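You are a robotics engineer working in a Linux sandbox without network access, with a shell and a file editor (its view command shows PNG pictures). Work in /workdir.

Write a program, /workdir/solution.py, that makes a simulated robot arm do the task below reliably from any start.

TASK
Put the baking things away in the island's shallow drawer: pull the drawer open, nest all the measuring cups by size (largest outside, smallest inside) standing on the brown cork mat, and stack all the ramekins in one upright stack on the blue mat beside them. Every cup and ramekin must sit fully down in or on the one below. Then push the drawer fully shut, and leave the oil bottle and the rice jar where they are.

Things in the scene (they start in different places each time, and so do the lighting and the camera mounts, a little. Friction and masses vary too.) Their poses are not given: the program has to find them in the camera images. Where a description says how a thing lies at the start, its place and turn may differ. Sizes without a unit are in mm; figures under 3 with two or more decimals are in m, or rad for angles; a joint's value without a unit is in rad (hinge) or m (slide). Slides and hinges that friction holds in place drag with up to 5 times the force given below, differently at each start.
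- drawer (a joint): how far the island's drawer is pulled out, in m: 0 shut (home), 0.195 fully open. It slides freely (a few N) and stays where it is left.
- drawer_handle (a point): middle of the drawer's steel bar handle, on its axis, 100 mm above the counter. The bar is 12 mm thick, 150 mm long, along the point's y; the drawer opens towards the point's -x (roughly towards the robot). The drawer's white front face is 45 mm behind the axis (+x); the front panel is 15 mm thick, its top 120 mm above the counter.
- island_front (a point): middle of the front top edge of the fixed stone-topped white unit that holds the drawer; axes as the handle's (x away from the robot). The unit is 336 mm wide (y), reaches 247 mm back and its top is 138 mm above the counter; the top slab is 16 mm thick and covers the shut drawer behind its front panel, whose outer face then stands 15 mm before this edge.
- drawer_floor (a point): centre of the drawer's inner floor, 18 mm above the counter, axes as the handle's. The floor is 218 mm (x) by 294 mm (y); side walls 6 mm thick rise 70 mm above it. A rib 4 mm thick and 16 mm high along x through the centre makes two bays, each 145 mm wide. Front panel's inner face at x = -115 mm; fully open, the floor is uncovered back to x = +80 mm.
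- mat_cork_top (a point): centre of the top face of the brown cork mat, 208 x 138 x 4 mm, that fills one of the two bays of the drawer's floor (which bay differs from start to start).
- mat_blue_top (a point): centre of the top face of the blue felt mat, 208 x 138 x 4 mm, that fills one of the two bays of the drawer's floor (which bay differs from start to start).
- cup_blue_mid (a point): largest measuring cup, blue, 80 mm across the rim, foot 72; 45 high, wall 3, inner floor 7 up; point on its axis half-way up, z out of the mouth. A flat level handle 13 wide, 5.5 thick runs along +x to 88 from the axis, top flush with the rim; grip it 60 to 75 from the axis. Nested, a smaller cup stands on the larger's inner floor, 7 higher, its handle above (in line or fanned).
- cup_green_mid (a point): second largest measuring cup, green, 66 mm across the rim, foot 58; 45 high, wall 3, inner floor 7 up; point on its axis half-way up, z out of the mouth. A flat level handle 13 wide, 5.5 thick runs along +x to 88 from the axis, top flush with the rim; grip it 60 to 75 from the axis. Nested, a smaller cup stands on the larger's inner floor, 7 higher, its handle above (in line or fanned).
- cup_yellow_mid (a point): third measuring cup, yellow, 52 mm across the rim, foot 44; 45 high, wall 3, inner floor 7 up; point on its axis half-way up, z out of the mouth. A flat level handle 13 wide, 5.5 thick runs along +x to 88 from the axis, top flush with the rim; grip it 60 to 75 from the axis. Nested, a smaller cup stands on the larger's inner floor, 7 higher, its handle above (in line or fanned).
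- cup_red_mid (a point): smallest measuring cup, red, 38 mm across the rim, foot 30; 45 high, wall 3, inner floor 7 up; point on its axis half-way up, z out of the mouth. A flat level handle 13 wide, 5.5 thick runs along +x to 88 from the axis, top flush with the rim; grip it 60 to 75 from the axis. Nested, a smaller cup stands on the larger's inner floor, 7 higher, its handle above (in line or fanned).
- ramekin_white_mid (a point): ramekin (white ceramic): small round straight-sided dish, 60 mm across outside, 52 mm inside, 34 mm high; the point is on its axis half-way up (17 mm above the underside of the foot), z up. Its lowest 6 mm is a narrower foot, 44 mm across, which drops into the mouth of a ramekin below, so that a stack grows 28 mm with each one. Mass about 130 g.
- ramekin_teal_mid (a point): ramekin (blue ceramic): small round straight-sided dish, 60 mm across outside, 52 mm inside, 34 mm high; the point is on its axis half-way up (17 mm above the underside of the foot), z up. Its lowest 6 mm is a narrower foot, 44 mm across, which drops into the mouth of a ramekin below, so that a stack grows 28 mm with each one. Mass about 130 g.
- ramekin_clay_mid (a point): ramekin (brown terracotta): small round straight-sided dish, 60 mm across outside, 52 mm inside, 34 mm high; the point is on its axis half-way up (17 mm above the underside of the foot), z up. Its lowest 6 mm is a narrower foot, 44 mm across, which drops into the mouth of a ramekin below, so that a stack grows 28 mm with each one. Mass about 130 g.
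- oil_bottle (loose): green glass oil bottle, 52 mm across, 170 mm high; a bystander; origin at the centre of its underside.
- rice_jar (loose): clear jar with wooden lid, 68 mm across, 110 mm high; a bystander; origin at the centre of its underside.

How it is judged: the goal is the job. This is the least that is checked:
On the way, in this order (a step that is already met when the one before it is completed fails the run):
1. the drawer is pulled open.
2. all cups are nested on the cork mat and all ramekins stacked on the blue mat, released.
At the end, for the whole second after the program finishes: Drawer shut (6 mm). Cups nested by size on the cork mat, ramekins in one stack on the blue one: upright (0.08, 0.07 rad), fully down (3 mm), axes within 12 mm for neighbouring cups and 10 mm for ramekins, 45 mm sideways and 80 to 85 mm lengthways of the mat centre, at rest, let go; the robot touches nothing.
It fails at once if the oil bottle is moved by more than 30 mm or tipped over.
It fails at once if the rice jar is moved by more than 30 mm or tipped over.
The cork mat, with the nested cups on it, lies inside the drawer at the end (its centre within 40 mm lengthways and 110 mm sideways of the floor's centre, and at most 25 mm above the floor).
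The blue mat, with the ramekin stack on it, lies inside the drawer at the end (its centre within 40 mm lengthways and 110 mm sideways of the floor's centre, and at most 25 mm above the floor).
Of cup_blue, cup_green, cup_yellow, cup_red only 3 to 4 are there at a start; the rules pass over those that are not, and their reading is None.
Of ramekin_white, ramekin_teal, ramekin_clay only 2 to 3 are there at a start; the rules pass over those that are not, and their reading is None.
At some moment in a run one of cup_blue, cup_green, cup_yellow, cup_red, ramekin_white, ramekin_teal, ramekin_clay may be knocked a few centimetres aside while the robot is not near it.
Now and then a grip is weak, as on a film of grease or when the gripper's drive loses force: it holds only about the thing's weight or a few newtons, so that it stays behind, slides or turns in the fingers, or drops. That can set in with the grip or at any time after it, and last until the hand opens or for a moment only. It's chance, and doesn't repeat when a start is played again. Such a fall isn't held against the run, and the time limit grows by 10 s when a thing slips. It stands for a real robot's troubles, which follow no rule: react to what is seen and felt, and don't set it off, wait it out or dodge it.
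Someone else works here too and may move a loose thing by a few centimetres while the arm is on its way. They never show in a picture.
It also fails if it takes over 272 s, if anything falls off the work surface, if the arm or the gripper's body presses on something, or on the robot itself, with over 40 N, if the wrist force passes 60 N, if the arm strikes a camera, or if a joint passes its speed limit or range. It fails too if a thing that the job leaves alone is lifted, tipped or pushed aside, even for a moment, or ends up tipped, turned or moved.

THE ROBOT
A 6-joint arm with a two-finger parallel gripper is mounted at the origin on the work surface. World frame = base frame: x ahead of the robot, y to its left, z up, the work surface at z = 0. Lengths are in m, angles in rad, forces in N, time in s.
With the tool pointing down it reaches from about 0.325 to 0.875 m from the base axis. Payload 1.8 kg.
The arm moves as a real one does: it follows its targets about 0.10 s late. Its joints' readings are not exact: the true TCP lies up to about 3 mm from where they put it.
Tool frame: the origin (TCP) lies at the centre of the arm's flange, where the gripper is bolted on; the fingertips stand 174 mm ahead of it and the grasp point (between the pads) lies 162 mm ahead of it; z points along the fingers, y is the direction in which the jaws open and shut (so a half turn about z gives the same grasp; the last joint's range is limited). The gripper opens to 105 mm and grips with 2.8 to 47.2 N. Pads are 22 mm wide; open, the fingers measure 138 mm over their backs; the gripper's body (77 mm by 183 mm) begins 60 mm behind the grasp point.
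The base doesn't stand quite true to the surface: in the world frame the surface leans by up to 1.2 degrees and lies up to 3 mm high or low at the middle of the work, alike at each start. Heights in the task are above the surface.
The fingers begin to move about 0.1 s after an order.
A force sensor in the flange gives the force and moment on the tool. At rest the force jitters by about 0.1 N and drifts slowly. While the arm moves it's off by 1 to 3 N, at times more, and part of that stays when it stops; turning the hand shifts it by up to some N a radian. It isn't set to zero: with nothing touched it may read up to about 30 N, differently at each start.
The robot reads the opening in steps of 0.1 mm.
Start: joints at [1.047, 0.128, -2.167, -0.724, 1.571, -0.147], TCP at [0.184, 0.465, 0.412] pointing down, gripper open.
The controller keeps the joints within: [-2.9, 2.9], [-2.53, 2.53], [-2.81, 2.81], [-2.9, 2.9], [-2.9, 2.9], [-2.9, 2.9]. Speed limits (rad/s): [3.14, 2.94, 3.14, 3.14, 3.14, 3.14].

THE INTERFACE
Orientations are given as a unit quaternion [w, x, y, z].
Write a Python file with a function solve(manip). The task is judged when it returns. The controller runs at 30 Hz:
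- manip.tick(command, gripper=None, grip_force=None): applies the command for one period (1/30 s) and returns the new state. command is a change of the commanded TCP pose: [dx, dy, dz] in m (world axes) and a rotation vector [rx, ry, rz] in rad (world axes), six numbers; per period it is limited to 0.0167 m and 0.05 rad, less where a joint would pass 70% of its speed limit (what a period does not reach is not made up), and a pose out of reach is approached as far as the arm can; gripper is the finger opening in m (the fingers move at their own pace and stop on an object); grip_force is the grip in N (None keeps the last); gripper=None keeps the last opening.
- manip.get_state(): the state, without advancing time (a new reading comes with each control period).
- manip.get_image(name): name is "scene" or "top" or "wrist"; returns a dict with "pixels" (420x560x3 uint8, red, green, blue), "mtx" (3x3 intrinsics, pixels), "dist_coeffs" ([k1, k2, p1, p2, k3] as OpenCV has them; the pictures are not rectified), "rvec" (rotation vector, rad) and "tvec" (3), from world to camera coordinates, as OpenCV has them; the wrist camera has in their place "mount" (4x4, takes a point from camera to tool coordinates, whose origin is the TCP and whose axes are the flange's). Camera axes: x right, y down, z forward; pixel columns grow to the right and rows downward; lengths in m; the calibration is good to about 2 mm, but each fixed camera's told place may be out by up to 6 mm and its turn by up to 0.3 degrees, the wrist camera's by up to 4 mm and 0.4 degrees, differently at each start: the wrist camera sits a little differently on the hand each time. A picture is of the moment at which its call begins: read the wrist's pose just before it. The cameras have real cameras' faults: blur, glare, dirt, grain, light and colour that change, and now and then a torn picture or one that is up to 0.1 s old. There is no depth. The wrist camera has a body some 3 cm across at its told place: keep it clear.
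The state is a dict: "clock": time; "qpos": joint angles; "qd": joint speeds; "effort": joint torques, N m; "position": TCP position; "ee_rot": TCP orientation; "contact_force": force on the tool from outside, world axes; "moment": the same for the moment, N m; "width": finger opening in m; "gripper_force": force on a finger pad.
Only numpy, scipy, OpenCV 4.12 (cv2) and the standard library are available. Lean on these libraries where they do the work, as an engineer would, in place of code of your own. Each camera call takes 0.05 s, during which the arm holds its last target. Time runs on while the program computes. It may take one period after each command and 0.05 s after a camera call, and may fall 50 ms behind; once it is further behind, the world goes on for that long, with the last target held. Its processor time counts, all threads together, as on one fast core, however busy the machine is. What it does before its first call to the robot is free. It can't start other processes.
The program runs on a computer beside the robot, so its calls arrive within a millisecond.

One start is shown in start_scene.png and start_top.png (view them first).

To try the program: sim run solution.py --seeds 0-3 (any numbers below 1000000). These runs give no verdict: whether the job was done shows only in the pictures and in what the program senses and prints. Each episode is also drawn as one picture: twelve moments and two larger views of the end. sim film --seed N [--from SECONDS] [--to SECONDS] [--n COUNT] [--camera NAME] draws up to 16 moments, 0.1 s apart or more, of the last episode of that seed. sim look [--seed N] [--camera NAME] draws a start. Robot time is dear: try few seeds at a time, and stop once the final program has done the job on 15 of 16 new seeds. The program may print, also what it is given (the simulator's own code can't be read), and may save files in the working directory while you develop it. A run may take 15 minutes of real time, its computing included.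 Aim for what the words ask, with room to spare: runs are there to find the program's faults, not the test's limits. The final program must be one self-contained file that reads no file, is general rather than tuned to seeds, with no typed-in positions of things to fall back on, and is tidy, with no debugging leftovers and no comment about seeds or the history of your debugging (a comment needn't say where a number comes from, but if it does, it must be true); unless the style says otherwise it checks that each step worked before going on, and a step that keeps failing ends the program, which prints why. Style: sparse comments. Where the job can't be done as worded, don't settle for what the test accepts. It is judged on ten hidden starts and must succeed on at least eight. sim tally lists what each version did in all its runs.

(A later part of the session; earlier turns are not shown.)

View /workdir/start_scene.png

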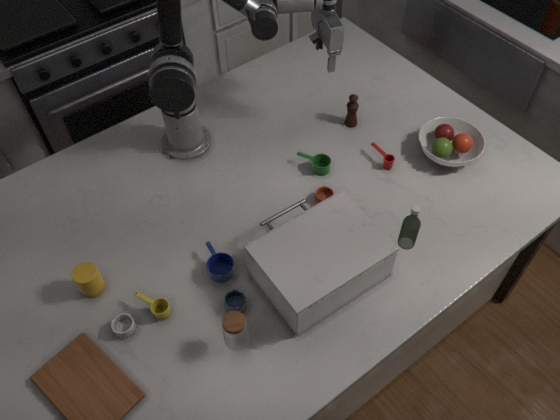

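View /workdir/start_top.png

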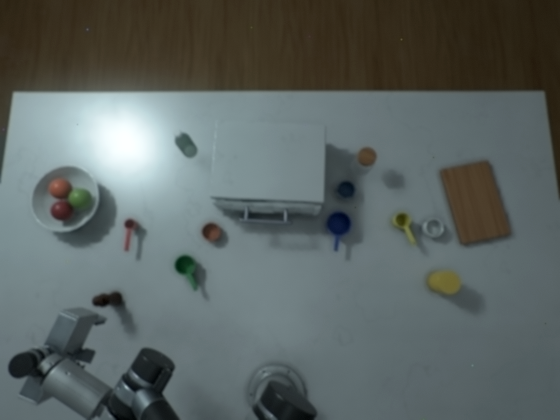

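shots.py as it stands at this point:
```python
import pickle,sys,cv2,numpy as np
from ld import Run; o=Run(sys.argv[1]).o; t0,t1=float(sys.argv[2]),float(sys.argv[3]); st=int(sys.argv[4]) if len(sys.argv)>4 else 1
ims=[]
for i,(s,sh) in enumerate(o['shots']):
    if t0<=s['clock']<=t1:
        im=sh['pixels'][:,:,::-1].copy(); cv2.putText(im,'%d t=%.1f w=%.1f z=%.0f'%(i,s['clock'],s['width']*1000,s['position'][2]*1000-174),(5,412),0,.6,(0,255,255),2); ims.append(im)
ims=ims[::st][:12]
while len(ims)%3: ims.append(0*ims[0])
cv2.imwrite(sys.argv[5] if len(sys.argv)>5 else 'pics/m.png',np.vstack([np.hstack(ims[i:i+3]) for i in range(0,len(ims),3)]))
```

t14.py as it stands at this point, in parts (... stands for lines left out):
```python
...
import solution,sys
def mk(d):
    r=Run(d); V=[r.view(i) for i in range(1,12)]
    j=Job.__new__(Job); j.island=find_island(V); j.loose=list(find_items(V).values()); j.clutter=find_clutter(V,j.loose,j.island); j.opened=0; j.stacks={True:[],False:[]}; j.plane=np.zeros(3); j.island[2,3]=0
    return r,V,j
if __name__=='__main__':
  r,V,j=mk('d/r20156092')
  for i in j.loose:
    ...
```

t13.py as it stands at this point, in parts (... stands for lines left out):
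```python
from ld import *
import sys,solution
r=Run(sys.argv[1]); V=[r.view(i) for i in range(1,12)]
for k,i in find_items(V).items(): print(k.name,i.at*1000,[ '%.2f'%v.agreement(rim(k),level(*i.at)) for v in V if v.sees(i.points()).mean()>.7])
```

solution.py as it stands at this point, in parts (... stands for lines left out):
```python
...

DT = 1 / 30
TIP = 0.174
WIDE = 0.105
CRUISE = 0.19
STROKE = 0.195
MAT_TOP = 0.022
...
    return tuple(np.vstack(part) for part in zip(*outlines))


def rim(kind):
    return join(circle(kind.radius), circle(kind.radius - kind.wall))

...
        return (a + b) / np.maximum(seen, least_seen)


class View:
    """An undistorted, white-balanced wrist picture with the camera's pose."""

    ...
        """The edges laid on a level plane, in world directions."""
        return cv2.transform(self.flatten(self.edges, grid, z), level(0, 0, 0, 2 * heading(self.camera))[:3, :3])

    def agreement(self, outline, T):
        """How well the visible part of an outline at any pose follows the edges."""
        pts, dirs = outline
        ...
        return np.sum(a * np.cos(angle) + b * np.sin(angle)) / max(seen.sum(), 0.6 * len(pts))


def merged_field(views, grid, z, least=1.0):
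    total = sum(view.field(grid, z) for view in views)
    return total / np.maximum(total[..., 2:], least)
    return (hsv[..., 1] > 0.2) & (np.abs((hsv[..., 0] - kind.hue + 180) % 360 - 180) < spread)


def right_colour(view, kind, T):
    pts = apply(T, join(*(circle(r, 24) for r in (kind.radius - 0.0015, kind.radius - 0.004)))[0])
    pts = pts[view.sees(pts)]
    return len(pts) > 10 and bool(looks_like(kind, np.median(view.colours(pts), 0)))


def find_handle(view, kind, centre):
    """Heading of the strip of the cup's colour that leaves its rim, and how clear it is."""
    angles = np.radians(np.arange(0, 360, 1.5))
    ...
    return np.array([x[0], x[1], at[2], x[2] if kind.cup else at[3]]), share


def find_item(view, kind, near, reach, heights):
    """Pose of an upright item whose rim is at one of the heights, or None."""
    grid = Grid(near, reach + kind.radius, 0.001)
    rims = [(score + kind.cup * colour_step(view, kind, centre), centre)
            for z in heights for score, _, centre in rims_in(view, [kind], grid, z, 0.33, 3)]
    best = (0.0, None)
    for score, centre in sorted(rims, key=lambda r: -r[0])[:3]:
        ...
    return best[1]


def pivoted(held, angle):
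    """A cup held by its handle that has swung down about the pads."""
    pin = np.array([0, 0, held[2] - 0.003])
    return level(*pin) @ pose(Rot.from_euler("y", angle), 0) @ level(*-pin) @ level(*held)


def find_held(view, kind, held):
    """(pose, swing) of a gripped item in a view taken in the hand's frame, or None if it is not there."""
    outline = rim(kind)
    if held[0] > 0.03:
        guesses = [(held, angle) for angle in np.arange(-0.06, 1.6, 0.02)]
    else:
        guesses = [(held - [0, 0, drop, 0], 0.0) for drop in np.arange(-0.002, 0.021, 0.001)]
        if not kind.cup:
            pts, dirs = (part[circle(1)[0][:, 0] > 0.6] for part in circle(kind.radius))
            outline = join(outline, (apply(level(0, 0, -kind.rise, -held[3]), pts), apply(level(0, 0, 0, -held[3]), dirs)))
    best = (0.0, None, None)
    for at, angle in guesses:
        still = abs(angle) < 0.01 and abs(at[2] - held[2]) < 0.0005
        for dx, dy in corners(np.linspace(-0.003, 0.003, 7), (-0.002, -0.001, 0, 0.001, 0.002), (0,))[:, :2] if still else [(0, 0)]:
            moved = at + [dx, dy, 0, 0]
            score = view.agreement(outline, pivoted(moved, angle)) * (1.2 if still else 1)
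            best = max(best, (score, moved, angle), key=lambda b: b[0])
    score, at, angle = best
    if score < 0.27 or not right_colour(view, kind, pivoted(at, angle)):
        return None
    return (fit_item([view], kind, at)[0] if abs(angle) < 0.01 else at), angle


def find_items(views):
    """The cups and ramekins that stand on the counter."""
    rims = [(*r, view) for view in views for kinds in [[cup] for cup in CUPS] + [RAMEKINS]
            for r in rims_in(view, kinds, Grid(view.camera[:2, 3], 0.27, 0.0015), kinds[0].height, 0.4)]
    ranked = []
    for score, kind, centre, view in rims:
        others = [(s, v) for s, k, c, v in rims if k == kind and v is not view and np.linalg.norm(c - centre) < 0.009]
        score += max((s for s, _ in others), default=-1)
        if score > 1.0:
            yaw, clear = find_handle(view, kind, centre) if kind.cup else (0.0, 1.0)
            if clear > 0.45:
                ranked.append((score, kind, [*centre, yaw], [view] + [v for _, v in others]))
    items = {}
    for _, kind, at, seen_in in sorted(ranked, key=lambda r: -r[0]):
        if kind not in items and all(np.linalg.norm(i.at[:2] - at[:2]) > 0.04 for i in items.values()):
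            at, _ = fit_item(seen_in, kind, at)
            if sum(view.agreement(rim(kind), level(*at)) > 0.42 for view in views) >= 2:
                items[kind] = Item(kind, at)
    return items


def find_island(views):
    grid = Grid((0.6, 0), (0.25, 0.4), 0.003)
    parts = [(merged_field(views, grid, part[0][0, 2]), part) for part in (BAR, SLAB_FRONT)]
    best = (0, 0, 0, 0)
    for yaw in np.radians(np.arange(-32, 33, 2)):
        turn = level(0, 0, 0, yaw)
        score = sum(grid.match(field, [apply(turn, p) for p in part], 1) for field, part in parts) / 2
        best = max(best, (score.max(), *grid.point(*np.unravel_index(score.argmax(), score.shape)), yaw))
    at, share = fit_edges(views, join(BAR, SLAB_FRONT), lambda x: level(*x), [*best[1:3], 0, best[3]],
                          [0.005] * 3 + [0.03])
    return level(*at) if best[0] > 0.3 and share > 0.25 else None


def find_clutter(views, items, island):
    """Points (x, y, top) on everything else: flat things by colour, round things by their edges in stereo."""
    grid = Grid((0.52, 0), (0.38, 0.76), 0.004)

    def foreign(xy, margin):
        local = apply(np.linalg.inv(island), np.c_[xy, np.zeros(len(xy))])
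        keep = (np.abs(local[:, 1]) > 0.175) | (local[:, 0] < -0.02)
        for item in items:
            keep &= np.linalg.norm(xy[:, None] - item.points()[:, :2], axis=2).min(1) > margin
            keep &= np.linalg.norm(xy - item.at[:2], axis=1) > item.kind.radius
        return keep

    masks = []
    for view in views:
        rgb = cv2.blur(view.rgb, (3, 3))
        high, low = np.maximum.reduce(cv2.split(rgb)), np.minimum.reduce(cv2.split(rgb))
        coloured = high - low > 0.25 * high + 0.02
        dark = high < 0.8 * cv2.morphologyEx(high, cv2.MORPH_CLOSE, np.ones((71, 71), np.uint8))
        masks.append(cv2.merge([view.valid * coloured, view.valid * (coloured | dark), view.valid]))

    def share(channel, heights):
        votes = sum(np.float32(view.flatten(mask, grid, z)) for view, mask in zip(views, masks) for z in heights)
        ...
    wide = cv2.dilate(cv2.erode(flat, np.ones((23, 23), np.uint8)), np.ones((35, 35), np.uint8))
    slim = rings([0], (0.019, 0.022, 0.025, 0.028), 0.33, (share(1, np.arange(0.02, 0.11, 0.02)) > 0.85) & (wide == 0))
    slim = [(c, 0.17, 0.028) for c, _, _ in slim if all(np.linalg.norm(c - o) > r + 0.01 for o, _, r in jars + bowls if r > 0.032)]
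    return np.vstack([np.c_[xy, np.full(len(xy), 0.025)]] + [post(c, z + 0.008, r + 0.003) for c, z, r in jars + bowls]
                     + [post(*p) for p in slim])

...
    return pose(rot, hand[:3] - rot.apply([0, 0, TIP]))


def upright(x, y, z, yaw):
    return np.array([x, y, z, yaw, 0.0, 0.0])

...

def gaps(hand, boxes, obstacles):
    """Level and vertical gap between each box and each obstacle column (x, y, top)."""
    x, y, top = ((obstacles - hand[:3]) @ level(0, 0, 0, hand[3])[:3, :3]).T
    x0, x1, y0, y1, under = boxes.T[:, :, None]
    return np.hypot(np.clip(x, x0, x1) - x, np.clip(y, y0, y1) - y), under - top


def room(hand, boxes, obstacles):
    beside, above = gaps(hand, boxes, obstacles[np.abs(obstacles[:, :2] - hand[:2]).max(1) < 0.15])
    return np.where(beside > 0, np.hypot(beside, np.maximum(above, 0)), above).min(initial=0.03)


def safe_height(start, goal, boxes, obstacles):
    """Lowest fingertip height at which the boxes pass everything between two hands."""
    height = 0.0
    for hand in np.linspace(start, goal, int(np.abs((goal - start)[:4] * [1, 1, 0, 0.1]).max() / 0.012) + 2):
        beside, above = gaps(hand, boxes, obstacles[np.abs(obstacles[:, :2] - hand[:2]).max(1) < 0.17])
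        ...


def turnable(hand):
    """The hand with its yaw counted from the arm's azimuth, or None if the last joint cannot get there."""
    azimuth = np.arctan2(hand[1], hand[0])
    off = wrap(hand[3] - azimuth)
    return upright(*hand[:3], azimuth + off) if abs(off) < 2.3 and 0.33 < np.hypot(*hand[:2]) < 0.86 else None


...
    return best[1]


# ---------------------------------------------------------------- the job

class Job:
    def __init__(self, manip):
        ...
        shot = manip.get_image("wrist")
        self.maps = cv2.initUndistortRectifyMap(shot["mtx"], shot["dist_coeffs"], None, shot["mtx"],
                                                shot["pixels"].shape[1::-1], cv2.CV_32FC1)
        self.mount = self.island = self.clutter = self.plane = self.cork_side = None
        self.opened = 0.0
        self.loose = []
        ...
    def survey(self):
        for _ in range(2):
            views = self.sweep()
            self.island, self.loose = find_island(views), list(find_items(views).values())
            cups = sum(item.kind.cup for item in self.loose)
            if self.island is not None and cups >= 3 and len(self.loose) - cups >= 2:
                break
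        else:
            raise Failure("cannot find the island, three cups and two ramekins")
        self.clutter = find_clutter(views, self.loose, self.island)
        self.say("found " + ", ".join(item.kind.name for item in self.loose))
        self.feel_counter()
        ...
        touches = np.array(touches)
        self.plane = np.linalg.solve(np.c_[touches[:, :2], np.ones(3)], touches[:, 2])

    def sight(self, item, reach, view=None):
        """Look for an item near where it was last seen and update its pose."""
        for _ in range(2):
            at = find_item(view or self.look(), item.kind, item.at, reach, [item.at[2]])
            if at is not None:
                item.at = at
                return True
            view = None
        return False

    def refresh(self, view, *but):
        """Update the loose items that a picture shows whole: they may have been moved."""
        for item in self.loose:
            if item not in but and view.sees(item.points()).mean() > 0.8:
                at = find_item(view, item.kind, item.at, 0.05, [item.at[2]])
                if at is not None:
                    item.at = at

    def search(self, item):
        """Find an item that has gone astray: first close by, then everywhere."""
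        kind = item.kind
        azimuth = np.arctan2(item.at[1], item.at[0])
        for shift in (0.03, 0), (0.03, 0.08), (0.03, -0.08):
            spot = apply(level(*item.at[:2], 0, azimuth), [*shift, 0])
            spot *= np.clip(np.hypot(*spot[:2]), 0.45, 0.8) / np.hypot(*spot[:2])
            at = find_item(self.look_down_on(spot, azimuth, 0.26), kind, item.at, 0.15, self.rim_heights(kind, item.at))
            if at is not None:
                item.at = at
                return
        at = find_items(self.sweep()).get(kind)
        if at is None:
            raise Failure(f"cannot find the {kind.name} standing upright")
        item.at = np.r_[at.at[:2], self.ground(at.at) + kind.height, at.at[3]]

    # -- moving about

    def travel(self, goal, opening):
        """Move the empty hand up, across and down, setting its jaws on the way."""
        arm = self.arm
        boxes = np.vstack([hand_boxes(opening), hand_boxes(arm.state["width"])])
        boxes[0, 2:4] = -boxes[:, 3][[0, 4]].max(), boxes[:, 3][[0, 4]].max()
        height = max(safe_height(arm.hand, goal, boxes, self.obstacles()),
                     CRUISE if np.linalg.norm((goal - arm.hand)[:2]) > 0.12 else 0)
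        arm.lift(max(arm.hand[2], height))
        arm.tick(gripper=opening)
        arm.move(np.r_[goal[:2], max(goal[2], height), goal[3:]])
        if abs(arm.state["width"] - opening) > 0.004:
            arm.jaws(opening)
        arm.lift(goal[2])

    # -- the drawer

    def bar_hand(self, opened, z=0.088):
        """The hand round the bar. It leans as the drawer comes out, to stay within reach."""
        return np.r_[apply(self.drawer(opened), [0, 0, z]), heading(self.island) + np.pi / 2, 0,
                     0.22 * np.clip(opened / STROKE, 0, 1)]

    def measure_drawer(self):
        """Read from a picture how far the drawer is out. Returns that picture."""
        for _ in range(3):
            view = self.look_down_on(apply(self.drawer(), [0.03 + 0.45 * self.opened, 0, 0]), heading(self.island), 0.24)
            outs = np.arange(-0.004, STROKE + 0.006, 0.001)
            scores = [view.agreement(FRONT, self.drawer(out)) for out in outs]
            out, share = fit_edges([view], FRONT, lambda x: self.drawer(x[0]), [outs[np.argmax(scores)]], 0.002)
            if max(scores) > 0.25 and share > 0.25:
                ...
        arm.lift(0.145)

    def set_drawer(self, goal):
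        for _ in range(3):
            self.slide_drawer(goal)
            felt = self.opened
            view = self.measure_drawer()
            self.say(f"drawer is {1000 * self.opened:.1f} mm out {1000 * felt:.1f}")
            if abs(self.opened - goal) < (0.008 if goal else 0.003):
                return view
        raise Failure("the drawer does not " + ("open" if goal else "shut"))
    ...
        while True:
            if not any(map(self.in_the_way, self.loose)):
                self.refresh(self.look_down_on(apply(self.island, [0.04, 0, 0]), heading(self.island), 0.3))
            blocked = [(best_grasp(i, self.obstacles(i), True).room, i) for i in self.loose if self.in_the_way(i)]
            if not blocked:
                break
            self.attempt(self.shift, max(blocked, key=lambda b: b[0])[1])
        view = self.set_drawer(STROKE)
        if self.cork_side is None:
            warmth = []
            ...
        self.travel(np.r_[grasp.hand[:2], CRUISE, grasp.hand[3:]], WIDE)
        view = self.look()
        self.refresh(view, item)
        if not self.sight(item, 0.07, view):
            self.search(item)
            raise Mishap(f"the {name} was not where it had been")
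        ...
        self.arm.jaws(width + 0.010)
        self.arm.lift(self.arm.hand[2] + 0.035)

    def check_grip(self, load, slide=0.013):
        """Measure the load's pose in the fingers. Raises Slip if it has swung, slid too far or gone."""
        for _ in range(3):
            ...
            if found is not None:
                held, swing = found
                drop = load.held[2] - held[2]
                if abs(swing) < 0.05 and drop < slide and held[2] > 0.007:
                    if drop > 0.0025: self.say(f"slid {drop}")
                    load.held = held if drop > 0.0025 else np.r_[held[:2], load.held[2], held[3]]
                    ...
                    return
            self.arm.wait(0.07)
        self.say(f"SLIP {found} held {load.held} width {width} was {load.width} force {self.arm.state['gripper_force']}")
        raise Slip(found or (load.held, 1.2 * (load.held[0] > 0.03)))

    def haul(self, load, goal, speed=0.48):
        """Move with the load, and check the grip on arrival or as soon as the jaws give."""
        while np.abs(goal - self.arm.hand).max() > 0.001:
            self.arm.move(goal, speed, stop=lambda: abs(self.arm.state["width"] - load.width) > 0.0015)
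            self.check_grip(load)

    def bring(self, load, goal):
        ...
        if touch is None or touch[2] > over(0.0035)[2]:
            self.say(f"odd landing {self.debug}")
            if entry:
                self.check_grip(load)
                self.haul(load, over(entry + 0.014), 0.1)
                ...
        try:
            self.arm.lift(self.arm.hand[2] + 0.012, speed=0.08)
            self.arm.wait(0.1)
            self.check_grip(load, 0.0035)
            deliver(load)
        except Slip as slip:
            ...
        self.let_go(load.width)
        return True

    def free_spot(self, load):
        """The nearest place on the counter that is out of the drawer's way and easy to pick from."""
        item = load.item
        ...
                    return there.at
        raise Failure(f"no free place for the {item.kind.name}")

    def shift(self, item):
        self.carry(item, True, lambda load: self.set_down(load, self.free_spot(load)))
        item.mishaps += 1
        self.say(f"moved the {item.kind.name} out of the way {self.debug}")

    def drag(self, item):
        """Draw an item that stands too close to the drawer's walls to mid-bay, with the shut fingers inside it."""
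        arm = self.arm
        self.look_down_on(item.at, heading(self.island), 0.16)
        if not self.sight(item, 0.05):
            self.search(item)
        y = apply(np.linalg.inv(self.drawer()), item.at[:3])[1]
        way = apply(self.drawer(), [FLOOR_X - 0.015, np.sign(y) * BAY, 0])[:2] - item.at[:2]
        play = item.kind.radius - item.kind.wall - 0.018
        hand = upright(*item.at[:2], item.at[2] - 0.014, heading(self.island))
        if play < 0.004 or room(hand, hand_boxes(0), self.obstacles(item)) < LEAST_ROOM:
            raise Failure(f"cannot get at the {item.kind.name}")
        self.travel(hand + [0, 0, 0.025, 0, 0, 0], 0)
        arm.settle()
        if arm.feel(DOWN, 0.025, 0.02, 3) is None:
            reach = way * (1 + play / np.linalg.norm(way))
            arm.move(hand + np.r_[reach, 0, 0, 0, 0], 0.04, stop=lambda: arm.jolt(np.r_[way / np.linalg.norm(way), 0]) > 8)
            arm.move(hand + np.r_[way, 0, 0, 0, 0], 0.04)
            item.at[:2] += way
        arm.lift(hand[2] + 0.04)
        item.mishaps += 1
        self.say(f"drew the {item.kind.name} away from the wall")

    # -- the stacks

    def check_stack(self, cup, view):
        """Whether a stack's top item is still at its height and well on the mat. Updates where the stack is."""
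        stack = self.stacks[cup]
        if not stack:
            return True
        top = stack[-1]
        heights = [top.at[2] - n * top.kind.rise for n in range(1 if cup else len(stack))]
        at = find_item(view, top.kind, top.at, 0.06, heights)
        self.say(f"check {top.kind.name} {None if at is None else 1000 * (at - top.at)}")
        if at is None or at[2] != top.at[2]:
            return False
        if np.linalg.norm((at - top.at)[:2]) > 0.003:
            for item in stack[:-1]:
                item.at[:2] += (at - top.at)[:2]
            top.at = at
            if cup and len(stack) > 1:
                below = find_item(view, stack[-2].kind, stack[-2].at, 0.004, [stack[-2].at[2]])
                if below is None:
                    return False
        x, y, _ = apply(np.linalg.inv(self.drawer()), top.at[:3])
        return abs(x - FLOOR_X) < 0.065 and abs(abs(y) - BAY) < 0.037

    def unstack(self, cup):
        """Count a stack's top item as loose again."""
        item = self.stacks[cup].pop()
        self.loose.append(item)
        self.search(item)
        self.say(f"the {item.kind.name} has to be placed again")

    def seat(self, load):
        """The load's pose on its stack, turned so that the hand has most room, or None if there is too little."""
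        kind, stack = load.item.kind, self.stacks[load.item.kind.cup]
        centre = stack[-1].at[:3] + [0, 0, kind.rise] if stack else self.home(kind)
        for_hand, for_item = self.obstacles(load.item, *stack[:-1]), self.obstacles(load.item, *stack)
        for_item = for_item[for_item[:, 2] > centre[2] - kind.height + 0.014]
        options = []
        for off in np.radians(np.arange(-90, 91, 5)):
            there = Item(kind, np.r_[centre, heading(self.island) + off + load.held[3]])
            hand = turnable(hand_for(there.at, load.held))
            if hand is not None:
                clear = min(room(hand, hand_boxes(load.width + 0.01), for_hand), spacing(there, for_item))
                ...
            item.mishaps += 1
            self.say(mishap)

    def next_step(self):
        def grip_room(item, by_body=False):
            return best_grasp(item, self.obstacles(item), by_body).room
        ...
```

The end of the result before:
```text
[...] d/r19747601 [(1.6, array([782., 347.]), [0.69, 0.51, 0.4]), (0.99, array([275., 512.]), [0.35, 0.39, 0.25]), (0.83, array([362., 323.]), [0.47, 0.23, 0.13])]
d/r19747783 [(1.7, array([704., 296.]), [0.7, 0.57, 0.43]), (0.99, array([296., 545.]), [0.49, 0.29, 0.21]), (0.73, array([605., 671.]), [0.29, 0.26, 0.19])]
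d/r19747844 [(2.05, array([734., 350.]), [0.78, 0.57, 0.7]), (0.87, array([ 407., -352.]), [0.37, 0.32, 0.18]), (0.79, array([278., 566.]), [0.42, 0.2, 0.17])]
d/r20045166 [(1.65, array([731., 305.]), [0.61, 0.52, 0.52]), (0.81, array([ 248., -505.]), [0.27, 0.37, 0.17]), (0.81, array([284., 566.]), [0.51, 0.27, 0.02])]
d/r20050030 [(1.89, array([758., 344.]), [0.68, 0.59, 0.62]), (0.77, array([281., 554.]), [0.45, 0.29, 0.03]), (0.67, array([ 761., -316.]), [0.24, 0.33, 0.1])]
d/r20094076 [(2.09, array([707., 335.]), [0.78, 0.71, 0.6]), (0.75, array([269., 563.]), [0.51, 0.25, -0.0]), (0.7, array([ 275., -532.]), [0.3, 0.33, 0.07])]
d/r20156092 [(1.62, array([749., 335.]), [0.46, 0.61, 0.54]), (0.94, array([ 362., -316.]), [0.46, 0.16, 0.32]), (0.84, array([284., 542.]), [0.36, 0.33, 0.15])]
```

```bash
cd /workdir; python3 shots.py d/r20156092 30 40; python3 -c "
from t14 import *
r,V,j=mk('d/r20156092'); v=r.view(12); j.refresh(v)
for i in j.loose: print(i.kind.name,apply(np.linalg.inv(j.island),i.at[:3])*1000,best_grasp(i,j.obstacles(i),True).room*1000,j.in_the_way(i),best_grasp(i,j.obstacles(*j.loose),True).room*1000)
"
```

View /workdir/pics/m.png

```text
clay ramekin [ -75.5 -330.    34. ] 27.42136266436729 False 30.0
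blue cup [ -55.  -539.2   45. ] 21.49201949608324 False 30.0
red cup [ 28.9 363.4  45. ] 30.0 False 30.0
yellow cup [-257.6 -361.3   45. ] 30.0 False 30.0
blue ramekin [ -90.8 -438.8   34. ] 23.54553364169401 False 30.0
green cup [  2.2 275.7  45. ] 30.0 False 30.0
white ramekin [ 12.6 147.2  34. ] -35.0 True -35.0
```

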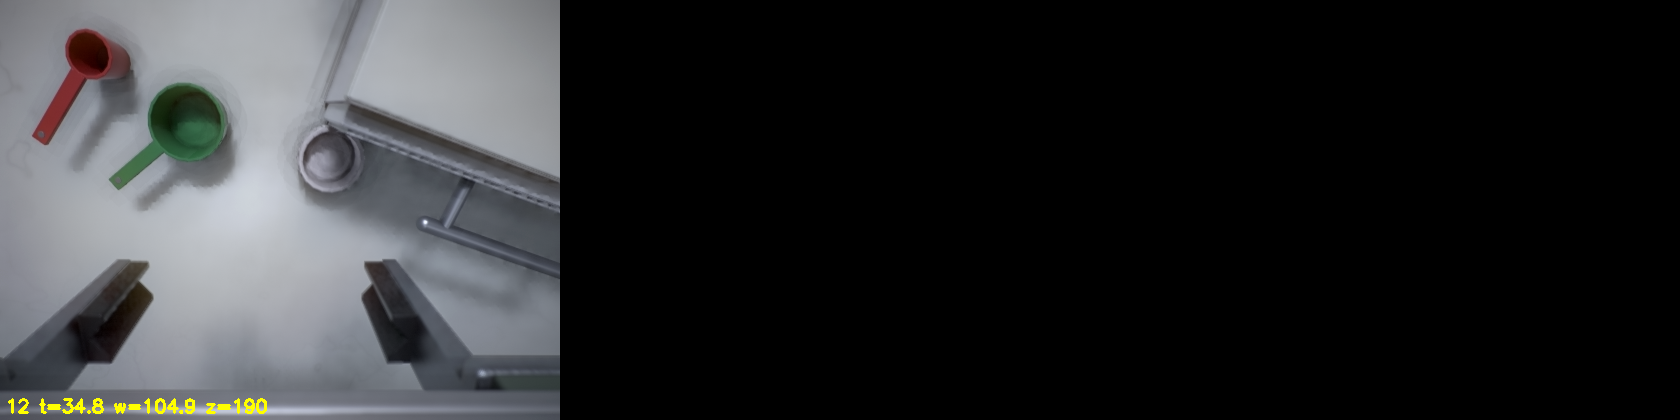

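```bash
cd /workdir; python3 - <<'E'
exec(open('ed.py').read())
# ---- vision
between("    def agreement(self","def merged_field",'''    def agreement(self, outline, T, shifts=None):
        """How well the visible part of an outline at any pose follows the edges; one value per shift, if given."""
        pts, dirs = outline
        shifted = np.zeros((1, 1, 3)) if shifts is None else shifts[:, None]
        uv = self.project(apply(T, pts) + shifted)
        along = self.project(apply(T, pts + 1e-4 * dirs) + shifted) - uv
        angle = -2 * np.arctan2(along[..., 1], along[..., 0])
        a, b, seen = np.moveaxis(lookup(self.edges, uv), 2, 0)
        score = np.sum(a * np.cos(angle) + b * np.sin(angle), 1) / np.maximum(seen.sum(1), 0.6 * len(pts))
        return score[0] if shifts is None else score


''')
between("def right_colour(","def find_handle",'''def right_colour(view, kind, T):
    pts = apply(T, join(*(circle(r, 24) for r in (kind.radius - 0.0015, kind.radius - 0.004)))[0])
    pts = pts[view.sees(pts)]
    return len(pts) > 10 and bool(looks_like(kind, np.median(view.colours(pts), 0)))


''')
rep("def find_item(view, kind, near, reach, heights):","def find_item(view, kind, near, reach, heights, least=0.33):")
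rep("rims_in(view, [kind], grid, z, 0.33, 3)","rims_in(view, [kind], grid, z, least, 3)")
between("def find_held(","def find_items",'''def find_held(view, kind, held):
    """(pose, swing) of a gripped item in a view taken in the hand's frame, or None if it does not show."""
    outline = rim(kind)
    if not kind.cup:
        base = moved(level(0, 0, -kind.rise, -held[3]), [part[circle(1)[0][:, 0] > 0.6] for part in circle(kind.radius)])
        outline = join(outline, base)
    shifts = corners(np.linspace(-0.003, 0.003, 7), np.linspace(-0.002, 0.002, 5), (0,))
    scores = 1.2 * view.agreement(outline, level(*held), shifts)
    guesses = [(scores.max(), held + np.r_[shifts[scores.argmax()], 0], 0.0)]
    if by_handle(held):
        others = [(held, swing) for swing in np.arange(0.04, 1.6, 0.02)]
    else:
        others = [(held - [0, 0, drop, 0], 0.0) for drop in np.arange(0.001, 0.021, 0.001)]
    guesses += [(view.agreement(outline, pivoted(*other)), *other) for other in others]
    score, at, swing = max(guesses, key=lambda guess: guess[0])
    if score < 0.27 or not right_colour(view, kind, pivoted(at, swing)):
        return None
    return (at if swing else fit_item([view], kind, at)[0]), swing


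def lying_outline(kind, side):
    """An item on its side, seen from above: origin on its axis half-way up, mouth towards +x, handle to one side."""
    mouth, foot = kind.height / 2, -kind.height / 2

    def arch(x, radius):
        pts, dirs = (part[1:18, [2, 0, 1]] for part in circle(radius, 36))
        return pts + [x, 0, 0], dirs

    def flanks(x0, r0, x1, r1):
        return segments(*[((x0, s * r0, 0), (x1, s * r1, 0)) for s in (-1, 1)], step=0.002)

    if not kind.cup:
        step = foot + kind.height - kind.rise
        return join(arch(mouth, kind.radius), arch(step, kind.radius), arch(foot, 0.022),
                    flanks(step, kind.radius, mouth, kind.radius), flanks(foot, 0.022, step, 0.022))
    handle = segments(*[((x, side * kind.radius, 0), (x, side * 0.08, 0.014 - kind.radius))
                        for x in (mouth, mouth - 0.0055)])
    return join(arch(mouth, kind.radius), arch(foot, kind.radius - 0.004), handle,
                flanks(foot, kind.radius - 0.004, mouth, kind.radius))


def find_lying(view, kind, near):
    """(score, pose) of an item on its side whose middle is near a point."""
    shifts = corners(*[np.arange(-0.024, 0.025, 0.002)] * 2, (0,))
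    body = corners(np.linspace(-0.3, 0.4, 6) * kind.height, np.linspace(-0.7, 0.7, 7) * kind.radius, (0,))
    guesses = []
    for outline in [lying_outline(kind, side) for side in (-1, 1)[:1 + kind.cup]]:
        for yaw in np.radians(np.arange(0, 360, 8)):
            scores = view.agreement(outline, level(*near, yaw), shifts)
            at = np.r_[near + shifts[scores.argmax()], yaw]
            fill = looks_like(kind, view.colours(apply(level(*at), body))).mean()
            guesses.append((scores.max() * fill, at, outline, fill))
    best = (0.0, None)
    for _, at, outline, fill in sorted(guesses, key=lambda guess: -guess[0])[:4]:
        x, _ = fit_edges([view], outline, lambda x: level(x[0], x[1], near[2], x[2]), at[[0, 1, 3]], [0.003, 0.003, 0.1])
        at = np.r_[x[:2], near[2], x[2]]
        best = max(best, (view.agreement(outline, level(*at)) * fill, at), key=lambda b: b[0])
    return best


def find_patches(view, kind, near, z):
    """Places near a point where the item's colour comes with edges, likeliest first."""
    grid = Grid(near, 0.2, 0.004)
    edges = cv2.blur(cv2.magnitude(view.edges[..., 0], view.edges[..., 1]), (7, 7))
    patch = cv2.blur(edges * looks_like(kind, view.rgb, 16), (3, 3))
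    score = cv2.GaussianBlur(view.flatten(patch, grid, z), (0, 0), 0.7 * kind.radius / grid.step)
    return [xy for _, xy in grid.peaks(score, 0.08)]


def find_bottle(views):
    """The oil bottle's place, from the circles of its base, shoulder and cap."""
    score = sum(np.max([AREA.match(merged_field(views, AREA, z, 2), circle(radius, 120)) for z, radius in rings], 0)
                for rings in (((0, 0.022), (0, 0.025)), ((0.11, 0.025), (0.12, 0.025)), ((0.168, 0.012), (0.168, 0.014))))
    return AREA.point(*np.unravel_index(score.argmax(), score.shape))


''')
rep("def find_items(views):","def find_items(views, bottle):")
rep("        if score > 1.0:\n","        if score > 1.0 and np.linalg.norm(centre[:2] - bottle) > 0.04:\n")
rep("def find_clutter(views, items, island):","def find_clutter(views, items, island, bottle):")
rep("    grid = Grid((0.52, 0), (0.38, 0.76), 0.004)\n","    grid = AREA\n")
rep("class View:","AREA = Grid((0.52, 0), (0.38, 0.76), 0.004)\n\n\nclass View:")
rep("    return np.vstack([np.c_[xy, np.full","    slim.append((bottle, 0.172, 0.029))\n    return np.vstack([np.c_[xy, np.full")
rep("def rim(kind):",'''def moved(T, outline):
    return apply(T, outline[0]), outline[1] @ T[:3, :3].T


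def rim(kind):''')
rep("grid.match(field, [apply(turn, p) for p in part], 1)","grid.match(field, moved(turn, part), 1)")
rep("def pivoted(",'''def by_handle(held):
    return held[0] > 0.03


def pivoted(''')
rep("1.2 * (load.held[0] > 0.03)","1.2 * by_handle(load.held)")
# ---- clearance
rep("((obstacles - hand[:3]) @ level(0, 0, 0, hand[3])[:3, :3]).T","((obstacles - hand[:3]) @ hand_frame(hand)[:3, :3]).T")
rep('''def upright(''','''def hand_frame(hand):
    """The frame at the fingertips whose z points back up the hand."""
    return level(*hand[:4]) @ pose(Rot.from_rotvec([0, hand[4], 0]), 0)


def upright(''')
between("def room(","def safe_height",'''def room(hand, boxes, obstacles):
    near = obstacles[np.abs(obstacles[:, :2] - hand[:2]).max(1) < 0.15 + 0.2 * abs(hand[4])]
    beside, above = gaps(hand, boxes, near)
    least = np.where(beside > 0, np.hypot(beside, np.maximum(above, 0)), above).min(initial=0.03)
    return min(least, room(upright(*hand[:4]), boxes[:2], near)) if hand[4] else least


''')
rep("    return upright(*hand[:3], azimuth + off) if abs(off) < 2.3 and 0.33 < np.hypot(*hand[:2]) < 0.86 else None",
'''    wrist = np.hypot(*apply(hand_frame(hand), [0, 0, 0.28])[:2])
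    return np.r_[hand[:3], azimuth + off, hand[4:]] if abs(off) < 2.3 and 0.33 < wrist < 0.86 else None''')
rep("or None if the last joint cannot get there","or None if the arm cannot get there")
rep('''# ---------------------------------------------------------------- the job
''','''def best_pinch(item, obstacles):
    """A hand, leaning if need be, with one finger inside the item's wall and one outside; and its room."""
    kind, at = item.kind, item.at
    best = (-np.inf, -1.0, None)
    for yaw in np.radians(np.arange(0, 360, 15)):
        for side in (-1, 1):
            if kind.cup and np.sin(at[3] - yaw) * side > 0.3:
                continue
            for pitch in (0, -0.25, 0.25, -0.5, 0.5):
                tips = apply(level(*at[:3], yaw), [-0.006 * pitch, side * (kind.radius - 0.002), -0.011])
                hand = turnable(np.r_[tips, yaw, pitch, 0])
                if hand is not None:
                    clear = min(room(hand + [0, 0, up, 0, 0, 0], hand_boxes(PINCH), obstacles) for up in (0, 0.04))
                    best = max(best, (min(clear, 0.009) - 0.006 * abs(pitch), clear, hand), key=lambda b: b[0])
    return best[1:]


def way_out(item, hand, obstacles):
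    """The shortest level shift that the item and the pinching hand can make to where it is easy to grip."""
    def gap(shift):
        return np.linalg.norm(obstacles[:, :2] - item.at[:2] - shift[:2], axis=1).min() - item.kind.radius

    best = (-np.inf, None)
    for length in (0.03, 0.045, 0.06, 0.09):
        for shift in length * circle(1, 16)[0]:
            steps = np.outer(np.linspace(0.2, 1, 5), shift)
            if all(gap(s) > min(gap(0 * s), 0.005) and room(hand + np.r_[s, 0, 0, 0], hand_boxes(PINCH), obstacles) > 0.002
                   for s in steps):
                clear = best_grasp(Item(item.kind, item.at + np.r_[shift, 0]), obstacles, True).room
                best = max(best, (min(clear, gap(shift)), shift), key=lambda b: b[0])
        if best[0] > 0.012:
            break
    return best[1]


# ---------------------------------------------------------------- the job
''')
rep("WIDE = 0.105\n","WIDE, PINCH = 0.105, 0.018\n")
# ---- job
rep("self.mount = self.island = self.clutter =","self.mount = self.island = self.bottle = self.clutter =")
rep("            self.island, self.loose = find_island(views), list(find_items(views).values())","            self.island, self.bottle = find_island(views), find_bottle(views)\n            self.loose = list(find_items(views, self.bottle).values())")
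rep("find_clutter(views, self.loose, self.island)","find_clutter(views, self.loose, self.island, self.bottle)")
rep("at = find_item(view, item.kind, item.at, 0.05, [item.at[2]])","at = find_item(view, item.kind, item.at, 0.075, [item.at[2]], 0.45)")
between("    def sight(","    def refresh(",'''    def sight(self, item, reach, view=None):
        """Look for an item near where it was last seen and update its pose."""
        for _ in range(2):
            view = view or self.look()
            at = find_item(view, item.kind, item.at, 0.008, [item.at[2]], 0.33)
            far = find_item(view, item.kind, item.at, reach, [item.at[2]], 0.42)
            if far is not None or at is not None:
                item.at = at if far is None else far
                return True
            view = None
        return False

''')
between("    def search(","    # -- moving about",'''    def search(self, item):
        """Find an item that has gone astray, first close by and then everywhere, and stand it up if it lies."""
        kind, last = item.kind, item.at

        def from_above(xy, height):
            return self.look_down_on(xy * np.clip(np.hypot(*xy), 0.43, 0.9) / np.hypot(*xy), np.arctan2(xy[1], xy[0]), height)

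        tried = []
        for sideways in (0, 0.12, -0.12):
            centre = apply(level(*last[:2], 0, np.arctan2(last[1], last[0])), [0.03, sideways, 0])[:2]
            view = from_above(centre, 0.28)
            at = find_item(view, kind, centre, 0.16, self.rim_heights(kind, centre), 0.47)
            if at is not None and self.fits(item, at):
                item.at = at
                return
            for xy in find_patches(view, kind, centre, self.ground(centre) + 0.04):
                middle = np.r_[xy, self.ground(xy) + kind.radius - 0.002 * kind.cup]
                if len(tried) > 5 or not self.fits(item, middle) or any(np.linalg.norm(xy - t) < 0.03 for t in tried):
                    continue
                tried.append(xy)
                middle[2] += MAT_TOP * self.in_drawer(middle)
                close = from_above(xy, 0.19)
                at = find_item(close, kind, xy, 0.04, self.rim_heights(kind, xy), 0.47)
                if at is not None:
                    item.at = at
                    return
                score, at = find_lying(close, kind, middle)
                self.say(f"lying? {xy} {score} {at}")
                if score > 0.4:
                    self.stand_up(item, at)
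                    return self.search(item)
        found = find_items(self.sweep(), self.bottle).get(kind)
        if found is None:
            raise Failure(f"cannot find the {kind.name}")
        item.at = found.at + [0, 0, self.ground(found.at), 0]

    def fits(self, item, at):
        """Whether a place is free of the things that an item could be mistaken for."""
        others = np.vstack([self.clutter, apply(self.island, SLAB[0])]
                           + [i.points() for i in self.loose if i is not item])
        x, y, _ = apply(np.linalg.inv(self.island), at[:3])
        return (np.linalg.norm(others[:, :2] - at[:2], axis=1).min() > 0.6 * item.kind.radius
                and not (x > 0.08 and abs(y) < 0.168))

''')
between("        boxes = np.vstack([hand_boxes(opening), hand_boxes(arm","        height = max(safe_height(arm.hand, goal, boxes, self.obstacles()),",'''        boxes = hand_boxes(max(opening, arm.state["width"]))
        boxes[0, 2] = boxes[1, 2]
''')
rep("            if abs(self.opened - goal) < (0.008 if goal else 0.003):","            if min(felt, self.opened) > STROKE - 0.008 if goal else felt < 0.003 and self.opened < 0.004:")
rep('''            blocked = [(best_grasp(i, self.obstacles(i), True).room, i) for i in self.loose if self.in_the_way(i)]
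            if not blocked:
                break
            self.attempt(self.shift, max(blocked, key=lambda b: b[0])[1])
''','''            blocked = list(filter(self.in_the_way, self.loose))
            if not blocked:
                break
            self.make_way(max(blocked, key=lambda item: self.grip_room(item, True)))
''')
rep("        if not self.sight(item, 0.07, view):","        if not self.sight(item, 0.09, view):")
rep("            self.check_grip(load, 0.0035)","            self.check_grip(load)")
rep("def check_grip(self, load, slide=0.013):","def check_grip(self, load):")
rep('''        for _ in range(3):
            _, width, shot''','''        at_source = np.linalg.norm(self.arm.hand[:2] - load.item.at[:2]) < 0.1
        for _ in range(3):
            _, width, shot''')
rep("drop < slide and","drop < (0.0035 if at_source else 0.013) and")
between("    def free_spot(","    def shift(",'''    def bare_spots(self, item):
        """Places on the counter beside the drawer, nearest first, each with the obstacles around it."""
        obstacles = self.obstacles(item, opened=STROKE)
        spots = corners(np.arange(0.15, 0.69, 0.015), np.arange(-0.54, 0.55, 0.015), (0,))
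        spots = spots[(np.hypot(*spots.T[:2]) > 0.37) & (np.hypot(*spots.T[:2]) < 0.74)]
        spots = spots[np.abs(apply(np.linalg.inv(self.island), spots)[:, 1]) > 0.22]
        for spot in spots[np.argsort(np.linalg.norm(spots - item.at[:3], axis=1))]:
            distance = np.linalg.norm(obstacles[:, :2] - spot[:2], axis=1)
            if distance.min() > item.kind.radius + 0.03:
                yield np.r_[spot[:2], self.ground(spot)], obstacles[distance < 0.35]

    def free_spot(self, load):
        """The nearest pose on the counter that is out of the drawer's way and easy to pick from."""
        item = load.item
        now = self.obstacles(item)
        for spot, around in self.bare_spots(item):
            azimuth = np.arctan2(spot[1], spot[0])
            yaws = azimuth + np.pi + np.array([0, -0.5, 0.5]) if item.kind.cup else (item.at[3], azimuth + load.held[3])
            for yaw in yaws:
                there = Item(item.kind, np.r_[spot + [0, 0, item.kind.height], yaw])
                hand = turnable(hand_for(there.at, load.held))
                if (hand is not None and not self.in_drawer_path(there, 0.025) and spacing(there, around) > 0.03
                        and room(hand, hand_boxes(load.width + 0.01), now) > 0.012
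                        and best_grasp(there, around).room > 0.018):
                    return there.at
        raise Failure(f"no free place for the {item.kind.name}")

''')
between("    def drag(","    # -- the stacks",'''    def drag(self, item):
        """Pinch the wall of an item that is too hemmed in to grip, and draw it clear along the surface."""
        arm, name = self.arm, item.kind.name
        self.refresh(self.look_down_on(item.at, np.arctan2(item.at[1], item.at[0]), CRUISE), item)
        if not self.sight(item, 0.09):
            self.search(item)
            raise Mishap(f"the {name} was not where it had been")
        if self.grip_room(item, True) > 0.004:
            raise Mishap(f"there is room at the {name} after all")
        clear, hand = best_pinch(item, self.obstacles(item))
        shift = way_out(item, hand, self.obstacles(item)) if clear > LEAST_ROOM else None
        if shift is None:
            raise Failure(f"cannot get at the {name}")
        self.travel(hand + [0, 0, 0.022, 0, 0, 0], PINCH)
        arm.settle()
        if arm.feel(DOWN, 0.022, 0.014, 3) is None:
            arm.jaws(0, 6)
            rest = arm.state["contact_force"]
            arm.move(hand + np.r_[shift, 0, 0, 0] + [0, 0, 0.002, 0, 0, 0], 0.05,
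                     stop=lambda: np.linalg.norm(arm.state["contact_force"] - rest) > 12)
            item.at = item.at + np.r_[(arm.hand - hand)[:2], 0, 0]
            arm.jaws(PINCH)
        arm.lift(hand[2] + 0.04, 0.1)
        item.mishaps += 1
        self.say(f"drew the {name} clear {clear} {hand} {shift}")

    def stand_up(self, item, at):
        """Grip an item that lies on its side, lean it mouth up over a bare place, and let it fall on its foot."""
        arm, kind = self.arm, item.kind
        item.mishaps += 1
        item.at = at
        opening, depth = min(2 * kind.radius + 0.016, WIDE), min(0.01, kind.radius - 0.009)
        tips = apply(level(*at), [-0.004 if kind.cup else 0.002, 0, -depth])
        options = [(room(hand, hand_boxes(opening), self.obstacles(item)), lean, hand)
                   for yaw, lean in ((at[3], -LEAN), (at[3] + np.pi, LEAN))
                   if (hand := turnable(upright(*tips, yaw))) is not None]
        clear, lean, hand = max(options, key=lambda option: option[0], default=(0, 0, 0))
        if clear < 0.001 or item.mishaps > TRIES:
            raise Failure(f"cannot stand the {kind.name} up")
        foot_drop = 0.0185 * np.sin(LEAN) + (kind.radius - 0.004) * np.cos(LEAN)
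        goal = next((leaning for spot, around in self.bare_spots(item) for off in (0, -0.8, 0.8, -1.6, 1.6)
                     if (leaning := turnable(np.r_[spot + [0, 0, foot_drop - depth * np.cos(LEAN)],
                                                   np.arctan2(spot[1], spot[0]) + off, lean, 0])) is not None
                     and np.linalg.norm(around[:, :2] - spot[:2], axis=1).min() > (0.1 if kind.cup else 0.07)
                     and room(leaning, hand_boxes(WIDE), around) > 0.02), None)
        if goal is None:
            raise Failure(f"no room to stand the {kind.name} up")
        self.travel(hand + [0, 0, kind.radius + depth + 0.012, 0, 0, 0], opening)
        arm.settle()
        if arm.feel(DOWN, arm.hand[2] - hand[2], 0.02, 4) is not None:
            return arm.lift(CRUISE)
        width = arm.jaws(0, 20)
        for stop in np.r_[hand[:2], 0.21, hand[3:]], upright(*goal[:2], 0.21, goal[3]), np.r_[goal[:2], 0.21, goal[3:]], \\
                goal + [0, 0, 0.012, 0, 0, 0]:
            arm.move(stop, 0.3, stop=lambda: arm.state["width"] < width / 2)
            item.at = arm.hand[:4].copy()
        arm.feel(DOWN, 0.016, 0.012, 2.5)
        arm.jaws(min(width + 0.024, WIDE))
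        arm.move(np.r_[apply(hand_frame(arm.hand), [0, 0, 0.06]), arm.hand[3:]], 0.1)
        arm.lift(0.21)
        arm.move(upright(*arm.hand[:4]))
        self.say(f"stood the {kind.name} up {goal}")

''')
rep("TRIES = 6\n","TRIES = 7\nLEAN = 0.87\n")
rep('''        heights = [top.at[2] - n * top.kind.rise for n in range(1 if cup else len(stack))]
        at = find_item(view, top.kind, top.at, 0.06, heights)
''','''        at = find_item(view, top.kind, top.at, 0.005, [top.at[2]], 0.42)
        if at is None or np.linalg.norm((at - top.at)[:2]) > 0.004:
            heights = [top.at[2] - n * top.kind.rise for n in range(1 if cup else len(stack))]
            at = find_item(view, top.kind, top.at, 0.08, heights)
''')
between("    def next_step(","    def run(",'''    def grip_room(self, item, by_body=False, without=()):
        return best_grasp(item, self.obstacles(item, *without), by_body).room

    def make_way(self, item):
        """Take an item to a better place, or else what hems it in; failing that, drag it clear."""
        if self.grip_room(item, True) > 0.004:
            return self.attempt(self.shift, item)
        for other in self.loose:
            if other is not item and self.grip_room(item, True, [other]) > 0.004 and self.grip_room(other, True) > 0.004:
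                return self.attempt(self.shift, other)
        return self.attempt(self.drag, item)

    def next_step(self):
        cups = sorted((item for item in self.loose if item.kind.cup), key=lambda item: -item.kind.radius)
        ready = [item for item in self.loose if not item.kind.cup] + cups[:1]
        strays = [item for item in self.loose if self.in_drawer(item.at)]
        item = max(strays, key=lambda i: i.at[2]) if strays else max(ready, key=lambda i: min(self.grip_room(i), 0.012))
        direct = not strays or len(strays) == 1 and item in ready and not self.stacks[item.kind.cup]
        if direct and self.grip_room(item) > 0.004:
            self.attempt(self.stow, item)
        else:
            self.make_way(item)

''')
save()
E
python3 - <<'E'
s=open('/workdir/t14.py').read()
s=s.replace("j.loose=list(find_items(V).values()); j.clutter=find_clutter(V,j.loose,j.island)","j.bottle=find_bottle(V); j.loose=list(find_items(V,j.bottle).values()); j.clutter=find_clutter(V,j.loose,j.island,j.bottle)")
s=s[:s.index("if __name__")]
open('/workdir/t14.py','w').write(s)
E
sed -i 's/find_items(V)/find_items(V,find_bottle(V))/' t13.py
cat > t15.py <<'E'
from t14 import *
out=[]
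for d in sorted(glob.glob('d/r*'))[-12:]:
    r,V,j=mk(d); print(d,len(j.loose))
    g=Grid((.52,0),(.36,.72),.0026)
    a=sum(v.flatten(np.dstack([v.rgb*v.valid[...,None],v.valid]).astype('f4'),g,.03) for v in V)
    im=np.clip(a[...,:3]/np.maximum(a[...,3:],.5)*200,0,255).astype('uint8')[...,::-1].copy()
    for p in j.obstacles()[::2]:
        rr,c=g.cell(p); cv2.circle(im,(int(c),int(rr)),0,cv2.applyColorMap(np.uint8([[max(p[2],0)/.18*255]]),cv2.COLORMAP_JET)[0,0].tolist(),-1)
    out.append(im.transpose(1,0,2)[::-1,::-1])
sheet(out,3)
E
python3 t15.py; python3 -c "
from t14 import *
r,V,j=mk('d/r20156092'); v=r.view(12); j.refresh(v); i=j.loose[-1]; t=time.time(); c,h=best_pinch(i,j.obstacles(i)); print(c,h*1000,way_out(i,h,j.obstacles(i))*1000,time.time()-t)"
```

View /workdir/pics/m.png

```text
d/r18781613 6
d/r18781959 6
d/r19212804 6
d/r19212995 5
d/r19747407 6
d/r19747601 6
d/r19747783 6
d/r19747844 7
d/r20045166 7
d/r20050030 7
d/r20094076 6
d/r20156092 7
0.009236519277973101 [ 553.7  250.5   23.    -0.  -250.     0. ] [-41.6  17.2   0. ] 0.6988949775695801
```

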